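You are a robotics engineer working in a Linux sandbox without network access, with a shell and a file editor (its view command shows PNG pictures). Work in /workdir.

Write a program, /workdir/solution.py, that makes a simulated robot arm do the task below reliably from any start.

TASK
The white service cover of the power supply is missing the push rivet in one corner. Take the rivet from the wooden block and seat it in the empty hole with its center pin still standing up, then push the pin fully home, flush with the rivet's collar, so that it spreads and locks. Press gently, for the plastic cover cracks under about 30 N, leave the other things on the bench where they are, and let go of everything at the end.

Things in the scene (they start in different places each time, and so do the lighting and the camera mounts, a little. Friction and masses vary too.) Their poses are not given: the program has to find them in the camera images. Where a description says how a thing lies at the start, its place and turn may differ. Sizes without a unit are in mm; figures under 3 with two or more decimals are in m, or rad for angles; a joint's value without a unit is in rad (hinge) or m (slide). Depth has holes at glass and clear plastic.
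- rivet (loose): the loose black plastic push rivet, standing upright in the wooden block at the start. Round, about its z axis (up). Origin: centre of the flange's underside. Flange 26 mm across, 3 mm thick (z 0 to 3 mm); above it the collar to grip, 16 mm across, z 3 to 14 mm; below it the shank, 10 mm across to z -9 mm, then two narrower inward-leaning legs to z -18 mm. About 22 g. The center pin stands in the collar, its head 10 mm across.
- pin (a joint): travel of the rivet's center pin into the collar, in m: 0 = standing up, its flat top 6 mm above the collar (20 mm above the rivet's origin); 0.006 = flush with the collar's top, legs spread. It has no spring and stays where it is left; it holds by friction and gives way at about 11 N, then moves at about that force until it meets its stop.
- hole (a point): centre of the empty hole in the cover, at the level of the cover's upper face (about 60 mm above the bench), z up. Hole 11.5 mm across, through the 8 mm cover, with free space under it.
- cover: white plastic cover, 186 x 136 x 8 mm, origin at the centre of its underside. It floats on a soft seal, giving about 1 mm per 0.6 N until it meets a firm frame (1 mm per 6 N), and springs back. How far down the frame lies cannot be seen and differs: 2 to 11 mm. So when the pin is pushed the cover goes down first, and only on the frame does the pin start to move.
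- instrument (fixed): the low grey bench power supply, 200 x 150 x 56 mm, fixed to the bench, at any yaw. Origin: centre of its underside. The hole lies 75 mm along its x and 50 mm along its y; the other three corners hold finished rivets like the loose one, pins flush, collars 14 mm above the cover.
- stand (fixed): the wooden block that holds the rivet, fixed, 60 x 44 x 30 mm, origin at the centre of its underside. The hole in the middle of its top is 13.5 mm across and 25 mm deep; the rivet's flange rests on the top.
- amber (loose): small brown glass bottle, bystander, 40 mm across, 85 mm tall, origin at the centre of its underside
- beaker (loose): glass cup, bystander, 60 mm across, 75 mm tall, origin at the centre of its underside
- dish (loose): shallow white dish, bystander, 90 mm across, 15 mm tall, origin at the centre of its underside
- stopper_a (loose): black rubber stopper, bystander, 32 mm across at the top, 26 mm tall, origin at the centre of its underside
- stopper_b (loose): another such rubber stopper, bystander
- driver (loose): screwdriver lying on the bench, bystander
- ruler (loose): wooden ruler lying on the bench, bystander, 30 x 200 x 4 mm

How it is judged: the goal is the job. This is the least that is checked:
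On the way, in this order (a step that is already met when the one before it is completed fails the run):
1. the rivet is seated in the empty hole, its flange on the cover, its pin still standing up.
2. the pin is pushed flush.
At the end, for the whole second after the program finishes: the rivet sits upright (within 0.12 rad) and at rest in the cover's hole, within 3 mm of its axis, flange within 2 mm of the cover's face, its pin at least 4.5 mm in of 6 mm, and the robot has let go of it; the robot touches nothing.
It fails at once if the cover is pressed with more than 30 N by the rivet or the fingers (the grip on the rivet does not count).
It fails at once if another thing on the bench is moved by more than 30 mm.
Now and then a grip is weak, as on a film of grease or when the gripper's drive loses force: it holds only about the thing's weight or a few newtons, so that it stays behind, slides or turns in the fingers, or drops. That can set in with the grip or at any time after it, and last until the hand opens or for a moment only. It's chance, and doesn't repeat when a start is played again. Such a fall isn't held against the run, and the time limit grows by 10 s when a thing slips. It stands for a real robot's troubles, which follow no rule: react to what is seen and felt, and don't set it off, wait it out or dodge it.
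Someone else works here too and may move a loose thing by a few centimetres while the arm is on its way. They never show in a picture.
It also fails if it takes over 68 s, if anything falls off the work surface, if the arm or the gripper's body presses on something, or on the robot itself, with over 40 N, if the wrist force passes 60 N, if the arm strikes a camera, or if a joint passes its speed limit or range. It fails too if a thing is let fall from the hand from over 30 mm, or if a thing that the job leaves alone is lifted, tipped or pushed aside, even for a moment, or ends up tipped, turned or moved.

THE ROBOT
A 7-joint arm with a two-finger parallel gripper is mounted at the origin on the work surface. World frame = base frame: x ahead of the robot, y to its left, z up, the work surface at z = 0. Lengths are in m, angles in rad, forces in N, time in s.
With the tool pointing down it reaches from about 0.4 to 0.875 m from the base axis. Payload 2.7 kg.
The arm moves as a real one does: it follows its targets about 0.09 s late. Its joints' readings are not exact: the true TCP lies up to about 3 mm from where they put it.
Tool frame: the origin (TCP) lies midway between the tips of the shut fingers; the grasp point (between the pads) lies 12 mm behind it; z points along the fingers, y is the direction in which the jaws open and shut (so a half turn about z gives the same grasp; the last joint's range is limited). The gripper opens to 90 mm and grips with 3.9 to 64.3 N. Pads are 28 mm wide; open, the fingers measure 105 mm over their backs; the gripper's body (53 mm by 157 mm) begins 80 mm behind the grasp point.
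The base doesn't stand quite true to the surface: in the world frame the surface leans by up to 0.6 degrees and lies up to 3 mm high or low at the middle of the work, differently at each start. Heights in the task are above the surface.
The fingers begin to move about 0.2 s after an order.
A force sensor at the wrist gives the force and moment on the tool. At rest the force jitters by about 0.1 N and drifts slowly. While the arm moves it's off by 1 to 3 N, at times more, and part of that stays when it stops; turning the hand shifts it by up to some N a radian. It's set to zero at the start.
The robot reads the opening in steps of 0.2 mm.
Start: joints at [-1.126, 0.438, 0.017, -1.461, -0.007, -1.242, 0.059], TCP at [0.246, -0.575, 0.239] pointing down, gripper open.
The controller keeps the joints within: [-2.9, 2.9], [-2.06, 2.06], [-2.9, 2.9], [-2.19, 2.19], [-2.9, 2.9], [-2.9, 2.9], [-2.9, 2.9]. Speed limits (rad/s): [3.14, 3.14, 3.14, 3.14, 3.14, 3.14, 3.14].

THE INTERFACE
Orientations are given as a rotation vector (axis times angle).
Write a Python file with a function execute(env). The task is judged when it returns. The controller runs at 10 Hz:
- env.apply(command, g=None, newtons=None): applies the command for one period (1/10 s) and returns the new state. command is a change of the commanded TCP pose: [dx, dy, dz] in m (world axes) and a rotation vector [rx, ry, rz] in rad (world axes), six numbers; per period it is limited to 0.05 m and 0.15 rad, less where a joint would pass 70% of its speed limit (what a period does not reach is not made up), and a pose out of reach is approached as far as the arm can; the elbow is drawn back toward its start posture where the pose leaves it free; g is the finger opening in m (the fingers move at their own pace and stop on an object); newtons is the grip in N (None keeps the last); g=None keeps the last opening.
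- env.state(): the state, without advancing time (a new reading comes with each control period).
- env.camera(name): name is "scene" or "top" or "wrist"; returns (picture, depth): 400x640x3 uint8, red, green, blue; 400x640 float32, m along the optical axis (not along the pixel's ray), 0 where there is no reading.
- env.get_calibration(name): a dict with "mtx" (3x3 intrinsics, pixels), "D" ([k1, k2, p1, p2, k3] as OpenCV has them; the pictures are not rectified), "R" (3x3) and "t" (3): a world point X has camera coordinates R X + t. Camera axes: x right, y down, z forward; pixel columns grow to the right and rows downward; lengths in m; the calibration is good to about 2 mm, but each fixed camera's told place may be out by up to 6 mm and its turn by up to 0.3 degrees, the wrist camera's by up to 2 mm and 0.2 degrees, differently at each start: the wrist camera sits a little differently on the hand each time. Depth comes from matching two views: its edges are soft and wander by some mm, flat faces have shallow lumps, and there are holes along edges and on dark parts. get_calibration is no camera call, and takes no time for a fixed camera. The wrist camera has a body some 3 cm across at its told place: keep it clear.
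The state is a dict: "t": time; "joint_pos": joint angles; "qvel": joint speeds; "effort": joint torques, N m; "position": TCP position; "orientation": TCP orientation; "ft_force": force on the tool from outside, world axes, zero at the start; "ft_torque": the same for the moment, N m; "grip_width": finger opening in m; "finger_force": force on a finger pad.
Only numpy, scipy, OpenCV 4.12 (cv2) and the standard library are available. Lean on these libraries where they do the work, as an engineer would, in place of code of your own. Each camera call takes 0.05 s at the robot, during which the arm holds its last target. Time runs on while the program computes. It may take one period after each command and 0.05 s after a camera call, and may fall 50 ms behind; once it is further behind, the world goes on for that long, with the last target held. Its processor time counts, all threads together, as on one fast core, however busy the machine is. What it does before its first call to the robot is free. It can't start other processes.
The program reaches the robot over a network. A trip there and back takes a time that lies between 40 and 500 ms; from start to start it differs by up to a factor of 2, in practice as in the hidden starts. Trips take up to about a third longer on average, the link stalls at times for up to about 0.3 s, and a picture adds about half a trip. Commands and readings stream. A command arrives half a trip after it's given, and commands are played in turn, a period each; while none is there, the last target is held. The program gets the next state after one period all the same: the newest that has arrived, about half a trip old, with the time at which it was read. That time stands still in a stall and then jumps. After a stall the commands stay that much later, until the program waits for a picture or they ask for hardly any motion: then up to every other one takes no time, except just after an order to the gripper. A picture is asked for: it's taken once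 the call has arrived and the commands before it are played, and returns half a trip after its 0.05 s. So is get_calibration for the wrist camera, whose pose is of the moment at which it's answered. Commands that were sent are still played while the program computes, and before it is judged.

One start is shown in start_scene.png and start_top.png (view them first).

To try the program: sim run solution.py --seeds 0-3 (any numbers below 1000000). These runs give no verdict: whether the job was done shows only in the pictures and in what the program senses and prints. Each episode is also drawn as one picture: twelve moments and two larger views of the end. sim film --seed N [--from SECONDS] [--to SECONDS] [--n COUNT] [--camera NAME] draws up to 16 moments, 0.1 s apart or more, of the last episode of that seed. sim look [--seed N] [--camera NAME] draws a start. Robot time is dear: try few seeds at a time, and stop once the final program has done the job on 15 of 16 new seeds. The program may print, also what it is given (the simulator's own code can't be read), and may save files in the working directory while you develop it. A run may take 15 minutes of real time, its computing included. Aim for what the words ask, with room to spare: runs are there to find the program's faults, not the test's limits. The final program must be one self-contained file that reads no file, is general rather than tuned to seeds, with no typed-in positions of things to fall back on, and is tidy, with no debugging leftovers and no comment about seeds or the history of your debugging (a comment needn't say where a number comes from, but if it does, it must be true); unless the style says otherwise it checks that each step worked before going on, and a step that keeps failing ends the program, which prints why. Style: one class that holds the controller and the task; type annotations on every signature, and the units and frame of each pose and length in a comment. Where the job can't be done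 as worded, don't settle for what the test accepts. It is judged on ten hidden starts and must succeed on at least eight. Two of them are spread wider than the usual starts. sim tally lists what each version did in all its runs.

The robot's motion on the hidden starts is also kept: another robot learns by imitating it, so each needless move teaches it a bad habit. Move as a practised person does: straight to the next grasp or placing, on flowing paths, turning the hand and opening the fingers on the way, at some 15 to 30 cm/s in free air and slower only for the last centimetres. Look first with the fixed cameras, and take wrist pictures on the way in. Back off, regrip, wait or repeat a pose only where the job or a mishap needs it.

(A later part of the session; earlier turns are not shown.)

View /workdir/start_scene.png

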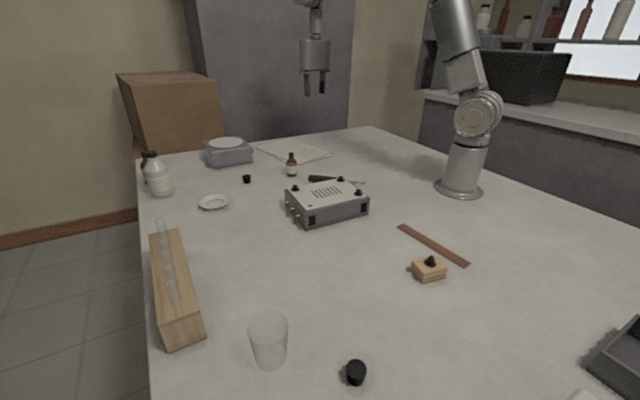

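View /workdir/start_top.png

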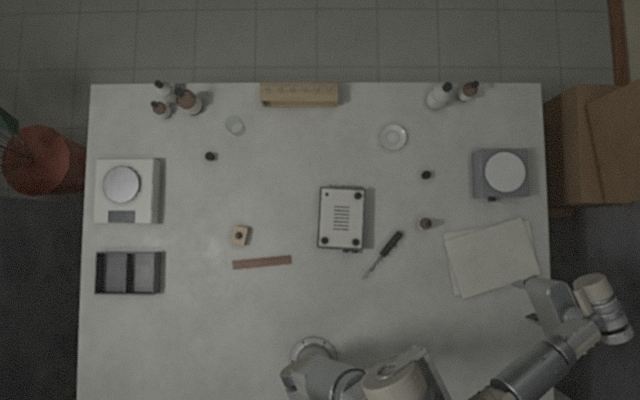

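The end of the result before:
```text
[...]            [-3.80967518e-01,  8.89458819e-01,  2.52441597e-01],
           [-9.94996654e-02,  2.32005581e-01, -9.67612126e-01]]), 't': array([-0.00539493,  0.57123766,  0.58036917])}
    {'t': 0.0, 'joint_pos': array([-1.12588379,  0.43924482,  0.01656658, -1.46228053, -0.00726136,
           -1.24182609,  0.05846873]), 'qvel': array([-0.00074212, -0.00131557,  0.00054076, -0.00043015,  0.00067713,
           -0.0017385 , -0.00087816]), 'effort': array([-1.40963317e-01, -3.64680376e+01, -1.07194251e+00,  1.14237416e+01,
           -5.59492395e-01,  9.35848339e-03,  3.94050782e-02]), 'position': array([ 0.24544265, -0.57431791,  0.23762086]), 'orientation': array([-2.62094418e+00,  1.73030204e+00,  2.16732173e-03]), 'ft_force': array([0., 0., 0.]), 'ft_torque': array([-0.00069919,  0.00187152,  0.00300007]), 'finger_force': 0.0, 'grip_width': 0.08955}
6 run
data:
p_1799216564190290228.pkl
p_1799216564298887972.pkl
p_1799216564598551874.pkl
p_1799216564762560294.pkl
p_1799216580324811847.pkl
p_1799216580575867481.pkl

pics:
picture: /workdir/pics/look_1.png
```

```bash
cd /workdir; cat > v.py <<'E'
import numpy as np,pickle,glob,cv2
from scipy.spatial.transform import Rotation as Ro
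def cloud(dep,c):
    v,u=np.mgrid[:400,:640]
    n=cv2.undistortPoints(np.stack([u,v],-1).reshape(-1,1,2).astype(float),c['mtx'],c['D']).reshape(400,640,2)
    return (np.dstack([n,np.ones((400,640))])*dep[...,None]-c['t'])@c['R']
if __name__=='__main__':
  rows=[]
  for f in sorted(glob.glob('data/p_*')):
    d=pickle.load(open(f,'rb'))
    im,dep,c=d['top']; P=cloud(dep,c)
    h=cv2.applyColorMap(np.clip((P[...,2]+.02)/.12*255,0,255).astype('u1'),cv2.COLORMAP_TURBO);h[dep==0]=0
    rows.append(np.hstack([im[60:340,:,::-1],h[60:340],d['scene'][0][120:,:,::-1]]))
  cv2.imwrite('a.png',np.vstack(rows))
  s=d['s'];c=d['wrist'][2];R=Ro.from_rotvec(s['orientation']).as_matrix()
  print(R,R.T@(-c['R'].T@c['t']-s['position']),R.T@c['R'].T)
  for n in('top','scene'):c=d[n][2];print(-c['R'].T@c['t'])
E
python3 v.py
```

View /workdir/a.png

View /workdir/pics/look_1.png

```text
[[ 3.92911170e-01 -9.19576236e-01 -5.98780511e-04]
 [-9.19574851e-01 -3.92911619e-01  1.59814295e-03]
 [-1.70488210e-03 -7.73047177e-05 -9.99998544e-01]] [ 0.07437745  0.00474531 -0.17987529] [[ 9.07904601e-04 -9.68040737e-01 -2.50791363e-01]
 [ 9.99999569e-01  8.30456769e-04  4.14640386e-04]
 [-1.93117399e-04 -2.50791631e-01  9.68041074e-01]]
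[ 0.41452291 -0.01786549  1.27339359]
[0.85222262 0.53105311 0.44575573]
```

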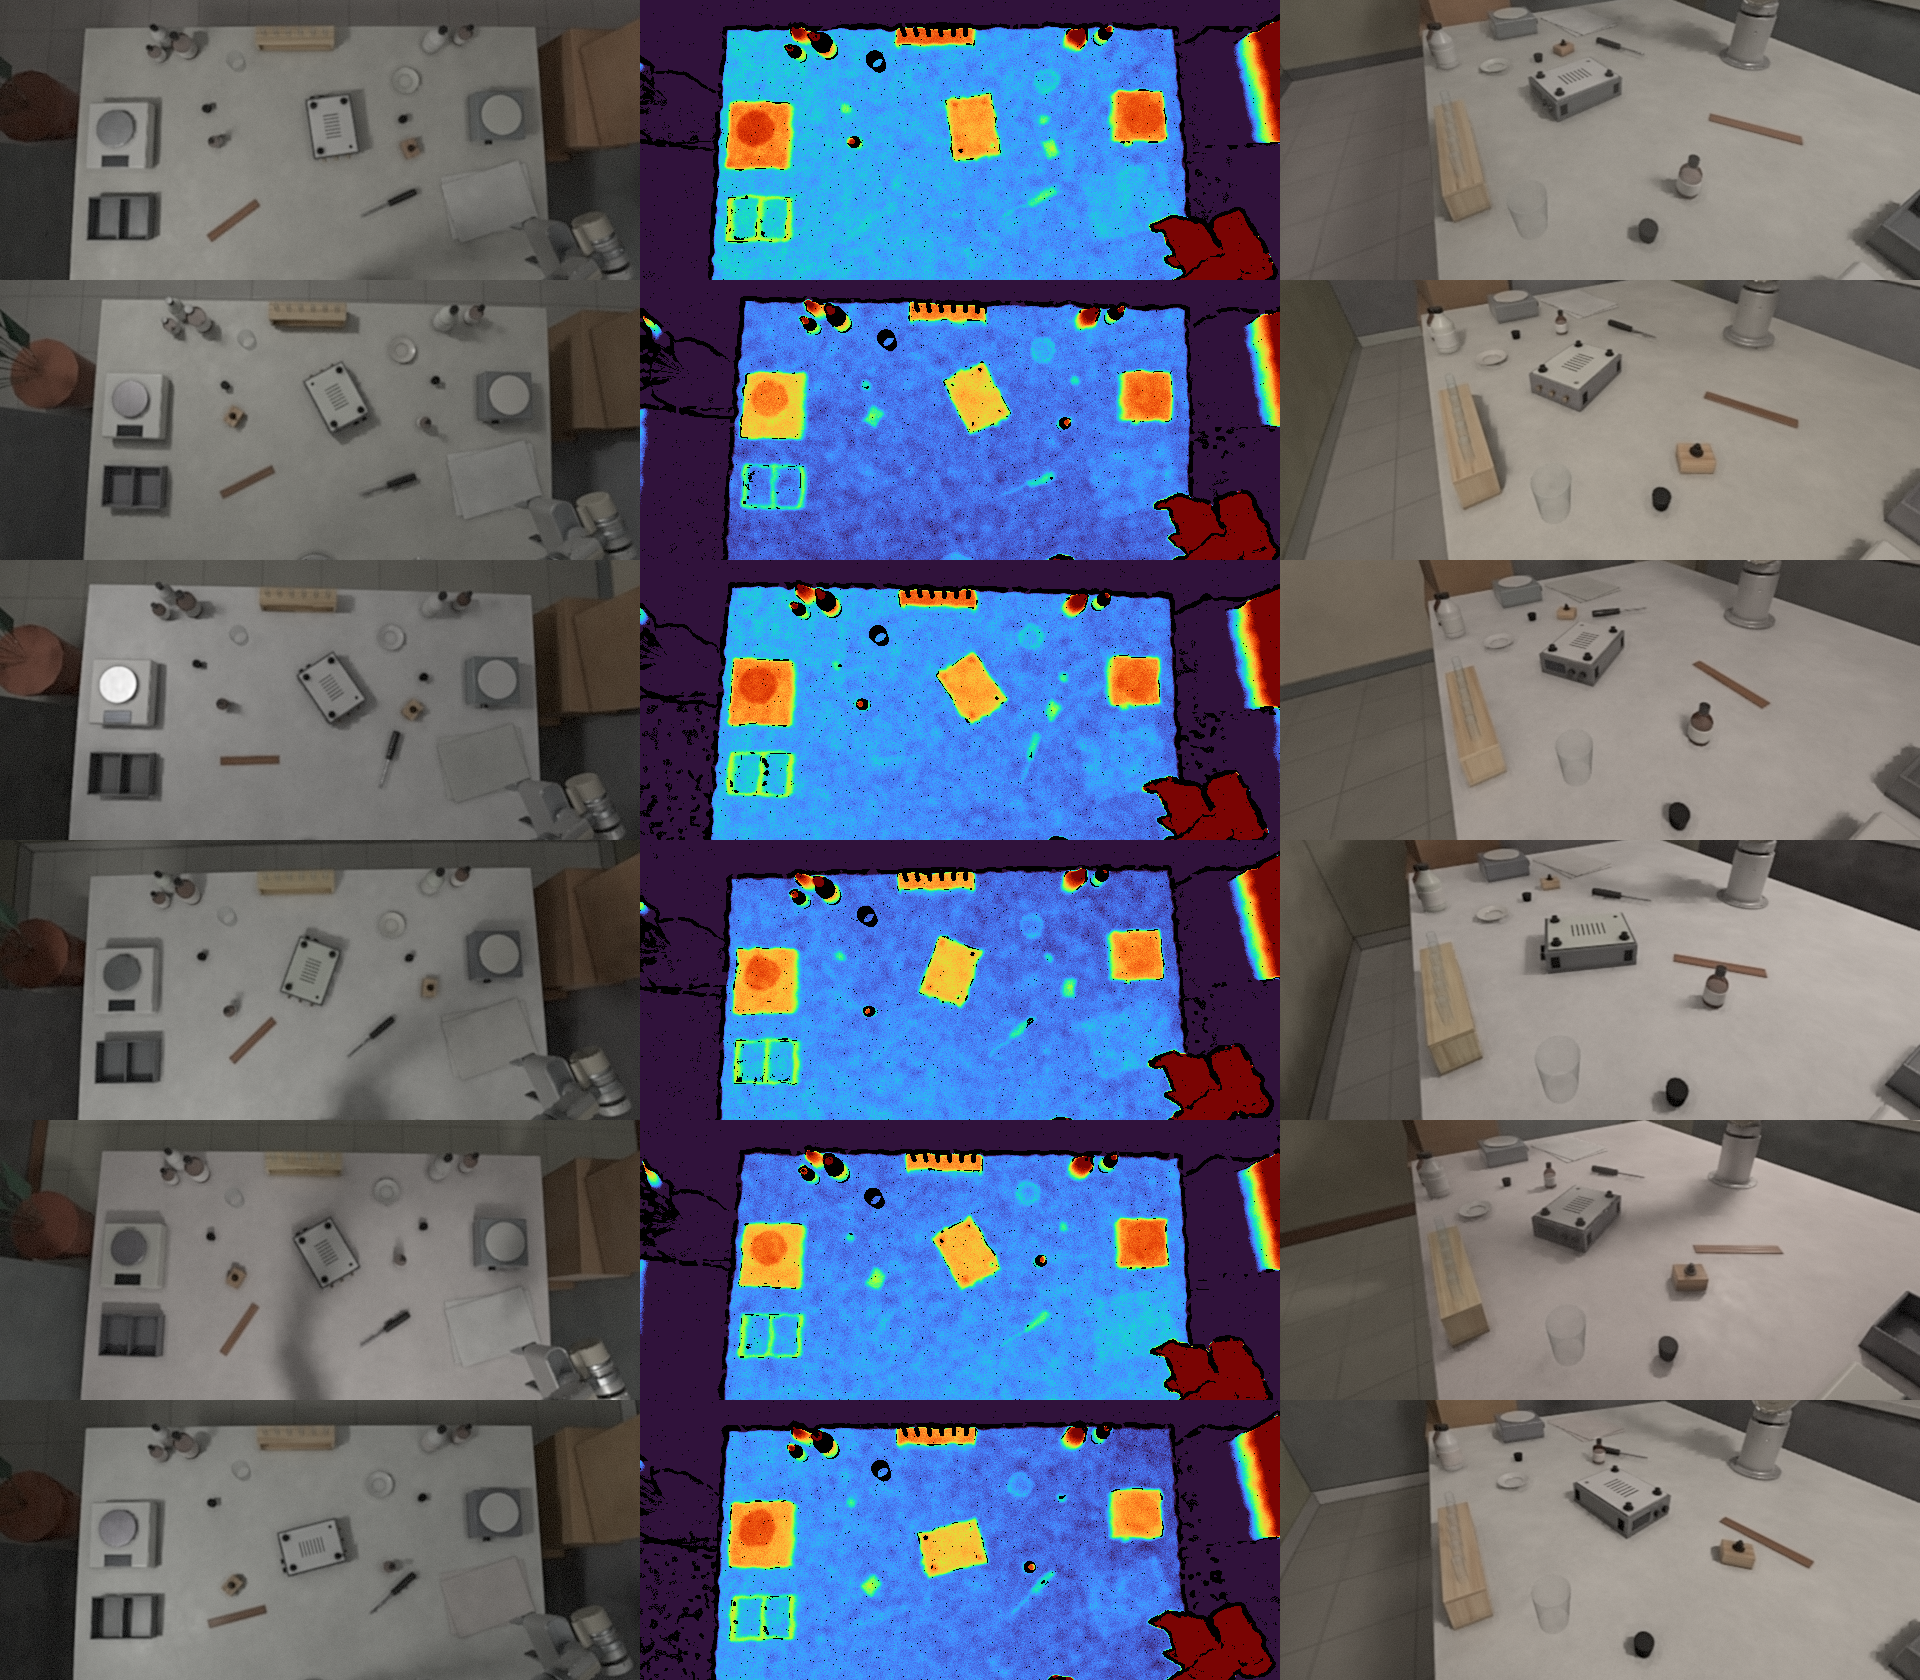

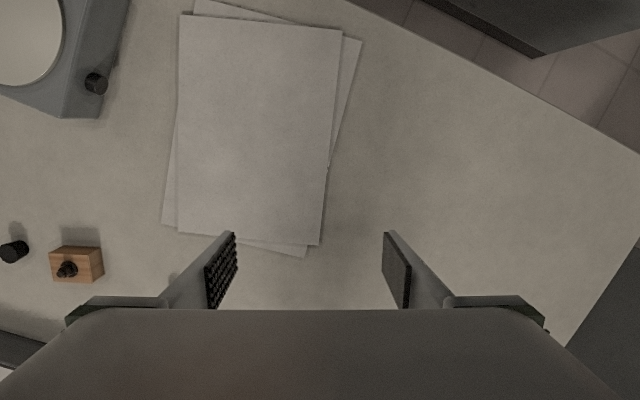

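```bash
cd /workdir; cat > explore.py <<'E'
import numpy as np, pickle, time, cv2
from scipy.spatial.transform import Rotation as Ro
def rays(c):
    v,u=np.mgrid[:400,:640]
    n=cv2.undistortPoints(np.stack([u,v],-1).reshape(-1,1,2).astype('f4'),c['mtx'],c['D']).reshape(400,640,2)
    return np.dstack([n,np.ones((400,640),'f4')])
def proj(X,c):
    return cv2.projectPoints(np.asarray(X,float).reshape(-1,3),cv2.Rodrigues(c['R'])[0],c['t'],c['mtx'],c['D'])[0].reshape(-1,2)
def coarse(im,dep,c,verbose=False):
    P=(rays(c)*dep[...,None]-c['t'])@c['R']
    r=np.hypot(P[...,0],P[...,1]); ok=(dep>0)&(r>.25)&(r<.95)&(P[...,0]>0)
    Q=P[ok&(abs(P[...,2])<.025)][::7];k=np.ones(len(Q),bool)
    for tol in(.008,.005,.004):
        A=np.c_[Q[:,:2],np.ones(len(Q))];pl=np.linalg.lstsq(A[k],Q[k,2],rcond=None)[0];k=abs(A@pl-Q[:,2])<tol
    H=P[...,2]-P[...,:2]@pl[:2]-pl[2]
    g=im.mean(2).astype('f4')
    def blobs(m):
        m=cv2.morphologyEx(m.astype('u1'),cv2.MORPH_CLOSE,np.ones((3,3),'u1'))
        m=cv2.morphologyEx(m,cv2.MORPH_OPEN,np.ones((3,3),'u1'))
        n,l,st,_=cv2.connectedComponentsWithStats(m)
        for i in range(1,n):
            if st[i,4]>40:
                s=(l==i)&ok
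                if s.sum()<30: continue
                (x,y),(a,b),an=cv2.minAreaRect((P[s][:,:2]*1000).astype('f4'))
                if a<b:a,b,an=b,a,an+90
                yield np.array([x,y])/1000,a,b,np.radians(an),np.median(H[s]),s
    best=None
    for ce,a,b,an,h,s in blobs(ok&(H>.045)&(H<.085)):
        if verbose:print(' I',ce.round(3),round(a),round(b),round(h,4))
        e=abs(a-195)+abs(b-145)
        if best is None or e<best[0]:best=e,ce,an,h
    _,ce,an,h=best
    Rz=Ro.from_euler('z',an).as_matrix()[:2,:2];cs=[]
    for sx,sy in((1,1),(1,-1),(-1,-1),(-1,1)):
        xy=ce+Rz@[.075*sx,.05*sy];X=np.r_[xy,xy@pl[:2]+pl[2]+.06]
        u=proj(X,c)[0];cs.append((cv2.getRectSubPix(g,(7,7),tuple(map(float,u))).mean(),X))
    if verbose:print([round(float(x[0])) for x in cs])
    hole=max(cs,key=lambda x:x[0])[1]
    best=None;f=im.astype('f4');ch=(f[...,0]-f[...,2])/(f.sum(2)+10);ch-=np.median(ch[ok])
    for ce,a,b,an,h,s in blobs(ok&(H>.016)&(H<.06)):
        e=abs(a-60)+abs(b-44)-500*ch[s].mean()
        if verbose and a<100:print(' B',ce.round(3),round(a),round(b),round(h,4),ch[s].mean().round(3))
        if best is None or e<best[0]:best=e,np.r_[ce,ce@pl[:2]+pl[2]+.03]
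    return hole,best[1],pl
def execute(env):
    L={'log':[],'pics':[]}
    def pic(n,tag):
        s0=env.state();im,dep=env.camera(n);s=env.state();c=env.get_calibration(n)
        L['pics'].append(dict(tag=tag,im=im,dep=dep,c=c,s=s,s0=s0,s2=env.state()));return im,dep,c
    cmd=env.state()['position'].copy()
    def step(p,g=None,n=None):
        nonlocal cmd
        s=env.apply(np.r_[p-cmd,0,0,0],g,n);cmd=p.copy();L['log'].append((cmd.copy(),g,s));return s
    def go(p,v=.25,g=None):
        p0=cmd.copy();n=max(3,int(np.linalg.norm(p-p0)/v*15))
        for i in range(1,n+1):
            t=i/n;step(p0+(p-p0)*(3*t*t-2*t**3),g)
    def wait(n,g=None,N=None):
        for i in range(n):step(cmd,g,N)
    hole,blk,pl=coarse(*pic('top','top'));pic('wrist','start');L['hole']=hole;L['blk']=blk
    go(blk+[0,0,.13],g=.04);go(blk+[0,0,.06]);pic('wrist','b0');wait(3);im,dep,c=pic('wrist','b1')
    P=(rays(c)*dep[...,None]-c['t'])@c['R']
    u=proj(blk+[0,0,.008],c)[0];g=cv2.GaussianBlur(im.max(2),(0,0),1)
    m=np.zeros((400,640),'u1');cv2.circle(m,tuple(int(x) for x in u),35,1,-1)
    f=im.astype(float);wood=(m>0)&(f[...,0]>1.3*f[...,2])&(dep>0)&(f[...,0]>40);z=np.median(P[wood][:,2])
    n,l,st,ce=cv2.connectedComponentsWithStats(((g<.5*np.median(g[wood]))&(m>0)).astype('u1'));i=1+st[1:,4].argmax()
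    d=c['R'].T@np.r_[cv2.undistortPoints(ce[i].reshape(1,1,2),c['mtx'],c['D']).ravel(),1];o=-c['R'].T@c['t']
    X=o+d*(z+.004-o[2])/d[2];X[2]=z;print(blk,X,hole,pl)
    off=cmd-env.state()['position'];print('off',off)
    go(X+off+[0,0,.0065],.1);wait(3);pic('wrist','g0');wait(10,0.,25);pic('wrist','g1')
    go(cmd+[0,0,.1],.2);pic('wrist','l')
    ex=Ro.from_rotvec(env.state()['orientation']).as_matrix()[:,0]
    go(hole+[0,0,.05]-.015*ex);pic('wrist','h0');wait(3);pic('wrist','h1')
    pickle.dump(L,open('data/e_%d.pkl'%time.time_ns(),'wb'))
if __name__=='__main__':
    import glob
    for f in sorted(glob.glob('data/p_*')):
        d=pickle.load(open(f,'rb'));t=time.time();print(coarse(*d['top'],True),time.time()-t)
E
python3 explore.py
```

```text
 I [0.894 0.051] 259 60 0.068
 I [0.846 0.404] 45 14 0.0559
 I [ 0.623 -0.62 ] 177 167 0.0727
 I [ 0.589 -0.073] 200 149 0.0585
 I [0.567 0.628] 221 206 0.0612
[66, 66, 117, 55]
 B [0.871 0.102] 65 10 0.0391 0.088
 B [ 0.873 -0.051] 54 8 0.0433 0.079
 B [0.844 0.408] 55 20 0.0431 0.004
 B [0.659 0.353] 34 28 0.0219 0.007
 B [ 0.616 -0.311] 28 24 0.0231 0.012
 B [ 0.519 -0.333] 56 42 0.0278 0.095
 B [ 0.361 -0.297] 95 28 0.0215 0.006
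(array([ 0.52006672, -0.13075249,  0.06516139]), array([ 0.51856274, -0.33276215,  0.03389326]), array([-0.00125453,  0.00628689,  0.00663586])) 0.25662970542907715
 I [0.894 0.047] 256 64 0.0672
 I [0.84  0.399] 41 14 0.0556
 I [ 0.604 -0.059] 206 150 0.0591
 I [ 0.621 -0.627] 174 166 0.073
 I [0.562 0.63 ] 220 206 0.0618
[122, 57, 54, 56]
 B [ 0.879 -0.075] 28 26 0.0385 0.074
 B [0.841 0.404] 57 25 0.0451 0.003
 B [0.867 0.002] 56 9 0.034 0.117
 B [0.64  0.319] 27 23 0.0213 0.004
 B [0.535 0.29 ] 61 47 0.0277 0.094
 B [ 0.54  -0.679] 61 5 0.0417 -0.008
 B [ 0.333 -0.282] 88 27 0.0216 0.001
(array([0.64586328, 0.02142381, 0.05837073]), array([0.5348736 , 0.29027521, 0.027148  ]), array([ 0.00882985, -0.00090275, -0.00731281])) 0.19988775253295898
 I [0.895 0.053] 261 64 0.0689
 I [0.844 0.402] 38 9 0.0592
 I [ 0.591 -0.066] 202 150 0.06
 I [ 0.628 -0.621] 173 167 0.0725
 I [0.564 0.628] 216 207 0.0622
[54, 51, 111, 49]
 B [0.875 0.133] 93 11 0.0354 0.117
 B [0.875 0.007] 94 9 0.0392 0.12
 B [0.845 0.409] 51 18 0.0401 0.008
 B [0.662 0.397] 27 20 0.0192 0.006
 B [0.595 0.719] 33 28 0.0586 0.0
 B [ 0.521 -0.344] 63 44 0.027 0.101
 B [ 0.541 -0.606] 84 22 0.0374 -0.004
 B [ 0.398 -0.278] 83 21 0.0204 0.003
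(array([ 0.55653456, -0.14966493,  0.06196224]), array([ 0.5208092 , -0.34359177,  0.03052854]), array([0.00345971, 0.00675563, 0.00104787])) 0.1713399887084961
 I [0.886 0.061] 258 65 0.068
 I [ 0.855 -0.395] 43 13 0.0637
 I [0.839 0.408] 46 15 0.0586
 I [ 0.616 -0.614] 174 165 0.0717
 I [0.575 0.014] 199 150 0.0585
 I [0.556 0.638] 218 209 0.0619
[115, 54, 57, 55]
 B [ 0.871 -0.053] 80 41 0.0364 0.079
 B [ 0.854 -0.397] 47 13 0.0379 0.004
 B [0.837 0.419] 65 24 0.0391 0.007
 B [0.65  0.614] 81 46 0.0579 -0.001
 B [0.643 0.687] 31 18 0.0594 -0.001
 B [0.638 0.394] 29 25 0.0233 0.013
 B [ 0.531 -0.605] 91 15 0.0444 -0.005
 B [ 0.513 -0.387] 61 41 0.0282 0.098
 B [ 0.374 -0.212] 71 25 0.0213 0.006
 B [0.218 0.693] 47 11 0.0237 -0.015
(array([ 0.48715231, -0.00778569,  0.05971479]), array([ 0.51261346, -0.38694547,  0.02792588]), array([-0.01059193,  0.00400681,  0.00490587])) 0.19072556495666504
 I [0.886 0.049] 260 61 0.0677
 I [ 0.849 -0.408] 55 14 0.067
 I [ 0.575 -0.033] 204 150 0.0594
 I [ 0.611 -0.621] 169 164 0.0715
 I [0.558 0.629] 216 212 0.0619
[51, 46, 113, 42]
 B [0.841 0.404] 56 22 0.0386 -0.0
 B [0.863 0.152] 59 12 0.0348 0.08
 B [ 0.848 -0.408] 59 16 0.0369 -0.002
 B [ 0.529 -0.593] 57 14 0.04 -0.01
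 B [0.483 0.273] 67 53 0.0294 0.092
 B [ 0.345 -0.271] 91 24 0.022 0.005
(array([ 0.53520599, -0.11383327,  0.06172254]), array([0.48251239, 0.27266772, 0.03108176]), array([-0.00866746, -0.00283959,  0.00603818])) 0.19623494148254395
 I [0.888 0.049] 262 65 0.0682
 I [ 0.854 -0.407] 43 7 0.0675
 I [ 0.618 -0.624] 170 165 0.0721
 I [0.565 0.63 ] 214 210 0.061
 I [ 0.512 -0.001] 201 148 0.0581
[57, 53, 115, 51]
 B [0.868 0.135] 96 13 0.0344 0.096
 B [ 0.854 -0.405] 38 6 0.0391 0.008
 B [0.842 0.408] 58 23 0.0403 0.014
 B [0.671 0.341] 25 25 0.0206 0.005
 B [ 0.392 -0.302] 87 23 0.0217 0.005
 B [0.39  0.269] 61 50 0.0301 0.074
(array([ 0.57841567, -0.06200925,  0.05841538]), array([0.3902612 , 0.26863409, 0.03132911]), array([-0.00049903,  0.00852832, -0.00076714])) 0.21639752388000488
```

```bash
cd /workdir; sim run explore.py --seeds 0-3; cat > v2.py <<'E'
import numpy as np,pickle,glob,cv2
from explore import *
rows=[]
for f in sorted(glob.glob('data/e_*')):
    L=pickle.load(open(f,'rb'));r=[]
    for p in L['pics']:
        print(p['tag'],p['s0']['t'],p['s']['t'],p['s2']['t'],p['s']['position'].round(4),p['s2']['position'].round(4),p['s']['ft_force'].round(2),p['s']['grip_width'],p['s']['finger_force'])
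        if p['tag'] in('b1','g0','g1','l','h1'): r.append(cv2.resize(p['im'][150:290,245:385,::-1],None,fx=2.8,fy=2.8,interpolation=cv2.INTER_CUBIC))
    rows.append(np.hstack(r))
cv2.imwrite('a.png',(255*(np.vstack(rows)/200.)**.6).clip(0,255).astype('u1'))
E
python3 v2.py
```

View /workdir/a.png

```text
seed 0: ran (10.54 s, 0.07 s of it while the program computed)
  peaks (forces smoothed over 0.04 s; joint_speed as a share of its limit): {'wrist_N': 2.52, 'joint_speed': 0.15}
  printed:
    [ 0.51856274 -0.33276215  0.03389326] [ 0.51413754 -0.33051021  0.0296976 ] [ 0.52006672 -0.13075249  0.06516139] [-0.00125453  0.00628689  0.00663586]
    off [-0.00024833  0.00072721 -0.00048278]
seed 1: ran (11.74 s, 0.05 s of it while the program computed)
  peaks (forces smoothed over 0.04 s; joint_speed as a share of its limit): {'wrist_N': 1.71, 'joint_speed': 0.15}
  printed:
    [ 0.51261346 -0.38694547  0.02792588] [ 0.51644039 -0.3936462   0.02983099] [ 0.48715231 -0.00778569  0.05971479] [-0.01059193  0.00400681  0.00490587]
    off [ 1.06850499e-05  8.69073837e-04 -3.44923598e-04]
seed 2: ran (11.12 s, 0.05 s of it while the program computed)
  peaks (forces smoothed over 0.04 s; joint_speed as a share of its limit): {'wrist_N': 1.8, 'joint_speed': 0.15}
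  printed:
    [ 0.5208092  -0.34359177  0.03052854] [ 0.51593319 -0.34408326  0.02651805] [ 0.55653456 -0.14966493  0.06196224] [0.00345971 0.00675563 0.00104787]
    off [-6.94811727e-05  7.12286609e-04 -3.94074043e-04]
seed 3: ran (14.25 s, 0.06 s of it while the program computed)
  peaks (forces smoothed over 0.04 s; joint_speed as a share of its limit): {'wrist_N': 2.68, 'joint_speed': 0.2}
  printed:
    [0.5348736  0.29027521 0.027148  ] [0.53085431 0.29318902 0.02794833] [0.64586328 0.02142381 0.05837073] [ 0.00882985 -0.00090275 -0.00731281]
    off [ 0.00032581  0.00096443 -0.00063335]
seed 0 drawn, picture: /workdir/pics/film_10_0.png
seed 1 drawn, picture: /workdir/pics/film_10_1.png
seed 2 drawn, picture: /workdir/pics/film_10_2.png
seed 3 drawn, picture: /workdir/pics/film_10_3.png
4 run
top 0.0 0.1083 0.1083 [ 0.2455 -0.5743  0.2376] [ 0.2455 -0.5743  0.2376] [-0.02  0.06 -0.01] 0.08955 0.0
start 0.1833 0.3583 0.425 [ 0.2455 -0.5743  0.2376] [ 0.2454 -0.5743  0.2376] [-0.01 -0.14 -0.01] 0.08955 0.0
b0 3.0167 3.1917 3.2583 [ 0.5227 -0.3316  0.0963] [ 0.5215 -0.3322  0.0946] [-0.08 -0.28 -1.2 ] 0.039999 0.0
b1 3.5667 3.7167 3.8083 [ 0.5188 -0.3337  0.0944] [ 0.5188 -0.3335  0.0944] [-0.33  0.31 -0.25] 0.039999 0.0
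g0 4.9 5.0667 5.125 [ 0.5134 -0.3299  0.0362] [ 0.5134 -0.3299  0.0362] [-0.16  0.07 -0.24] 0.039999 0.0
g1 6.125 6.2833 6.35 [ 0.514  -0.3302  0.0363] [ 0.514  -0.3302  0.0363] [-0.29  0.18 -0.35] 0.014726000000000001 24.999656528234482
l 7.05 7.2 7.2667 [ 0.5145 -0.3306  0.1347] [ 0.5143 -0.3304  0.1358] [-0.13  0.39  0.43] 0.014726000000000001 25.000121220946312
h0 8.4667 8.6083 8.6917 [ 0.5135 -0.119   0.1167] [ 0.5136 -0.1184  0.1165] [-0.01  0.33 -0.94] 0.014726000000000001 25.00009696930647
h1 8.9833 9.1333 9.2083 [ 0.5143 -0.1162  0.1165] [ 0.5144 -0.1158  0.1165] [-0.16 -0.02 -0.17] 0.014726000000000001 25.00001784414053
top 0.0 0.125 0.125 [ 0.2454 -0.5743  0.2376] [ 0.2454 -0.5743  0.2376] [ 0.01  0.12 -0.05] 0.08955 0.0
start 0.175 0.35 0.4417 [ 0.2454 -0.5743  0.2376] [ 0.2454 -0.5744  0.2376] [-0.02  0.07  0.05] 0.08955 0.0
b0 2.8333 3.0333 3.1333 [ 0.5173 -0.3856  0.0909] [ 0.5156 -0.3866  0.0886] [ 0.71  0.06 -1.46] 0.039999 0.0
b1 3.4167 3.6 3.675 [ 0.5125 -0.3881  0.0883] [ 0.5126 -0.3878  0.0883] [ 0.27  0.45 -0.36] 0.039999 0.0
g0 4.6833 4.85 4.9333 [ 0.516  -0.3928  0.0362] [ 0.516  -0.3928  0.0362] [ 0.19  0.22 -0.02] 0.039999 0.0
g1 5.95 6.1417 6.2167 [ 0.5168 -0.3933  0.0374] [ 0.5168 -0.3933  0.0374] [-0.22  0.29 -0.16] 0.014726000000000001 24.997278079390526
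l 6.9167 7.0667 7.1583 [ 0.517  -0.3936  0.1344] [ 0.5167 -0.3934  0.1359] [ 0.34 -0.34  0.36] 0.014726000000000001 24.998297095298767
h0 9.5833 9.7583 9.8333 [0.4814 0.0062 0.1112] [0.4814 0.0065 0.1112] [0.1  0.49 0.19] 0.014726000000000001 24.998377338051796
h1 10.1417 10.3083 10.4083 [0.4809 0.0059 0.1115] [0.4807 0.0052 0.1116] [ 0.45 -0.2  -0.19] 0.014726000000000001 24.998189359903336
top 0.0 0.1167 0.1167 [ 0.2454 -0.5743  0.2376] [ 0.2454 -0.5743  0.2376] [-0.11 -0.01 -0.01] 0.08955 0.0
start 0.175 0.3333 0.4 [ 0.2454 -0.5743  0.2376] [ 0.2455 -0.5743  0.2376] [-0.04  0.02  0.05] 0.08955 0.0
b0 6.1833 6.3583 6.4333 [0.536  0.2903 0.0906] [0.5357 0.2901 0.0882] [ 0.03  0.69 -2.26] 0.039999 0.0
b1 6.7333 6.9 6.9833 [0.5347 0.2892 0.0878] [0.5345 0.2893 0.0878] [-0.27 -0.08 -0.34] 0.039999 0.0
g0 8.075 8.2417 8.325 [0.5301 0.2929 0.0342] [0.5301 0.2929 0.0343] [-0.16 -0.27 -0.51] 0.039999 0.0
g1 9.325 9.4833 9.575 [0.5315 0.2939 0.0347] [0.5315 0.2939 0.0347] [-0.3  -0.03 -0.62] 0.014726000000000001 24.998700320720673
l 10.275 10.425 10.5083 [0.5317 0.294  0.1327] [0.5314 0.2938 0.1338] [-0.87 -0.31 -0.37] 0.014726000000000001 24.99985232949257
h0 12.1 12.2917 12.375 [0.6399 0.0334 0.1099] [0.6399 0.0333 0.1096] [ 0.02 -0.44 -0.43] 0.014726000000000001 24.99965339899063
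h1 12.6917 12.85 12.9167 [0.6399 0.0332 0.1095] [0.6399 0.0336 0.1094] [-0.12 -0.22 -0.7 ] 0.014726000000000001 24.99975398182869
top 0.0 0.2167 0.2167 [ 0.2455 -0.5743  0.2376] [ 0.2455 -0.5743  0.2376] [-0.01  0.04  0.04] 0.08955 0.0
start 0.2667 0.45 0.525 [ 0.2454 -0.5743  0.2376] [ 0.2454 -0.5744  0.2376] [ 0.03  0.03 -0.02] 0.08955 0.0
b0 3.1417 3.325 3.4 [ 0.5249 -0.3424  0.0926] [ 0.5237 -0.3431  0.0913] [ 0.33 -0.52 -1.05] 0.039999 0.0
b1 3.7167 3.8917 3.9667 [ 0.5209 -0.3444  0.0909] [ 0.5209 -0.3443  0.0909] [ 0.1  -0.07  0.38] 0.039999 0.0
g0 5.075 5.325 5.4167 [ 0.5154 -0.3435  0.0331] [ 0.5154 -0.3435  0.0331] [ 0.15 -0.2   0.14] 0.039999 0.0
g1 6.4083 6.6 6.675 [ 0.516  -0.3438  0.0333] [ 0.5161 -0.3438  0.0333] [ 0.02 -0.46 -0.15] 0.014726000000000001 24.99971129000187
l 7.3833 7.575 7.65 [ 0.5165 -0.3441  0.1323] [ 0.5162 -0.3439  0.1329] [ 0.2  -0.35  0.71] 0.013731 24.99848261475563
h0 8.85 9.0417 9.1417 [ 0.5503 -0.1365  0.1135] [ 0.5506 -0.1363  0.1135] [-0.01  0.19 -0.17] 0.013731 24.99885745346546
h1 9.4333 9.6167 9.775 [ 0.5511 -0.1351  0.1135] [ 0.5513 -0.1347  0.1135] [-0.19 -0.31 -0.25] 0.013731 24.998438134789467
```

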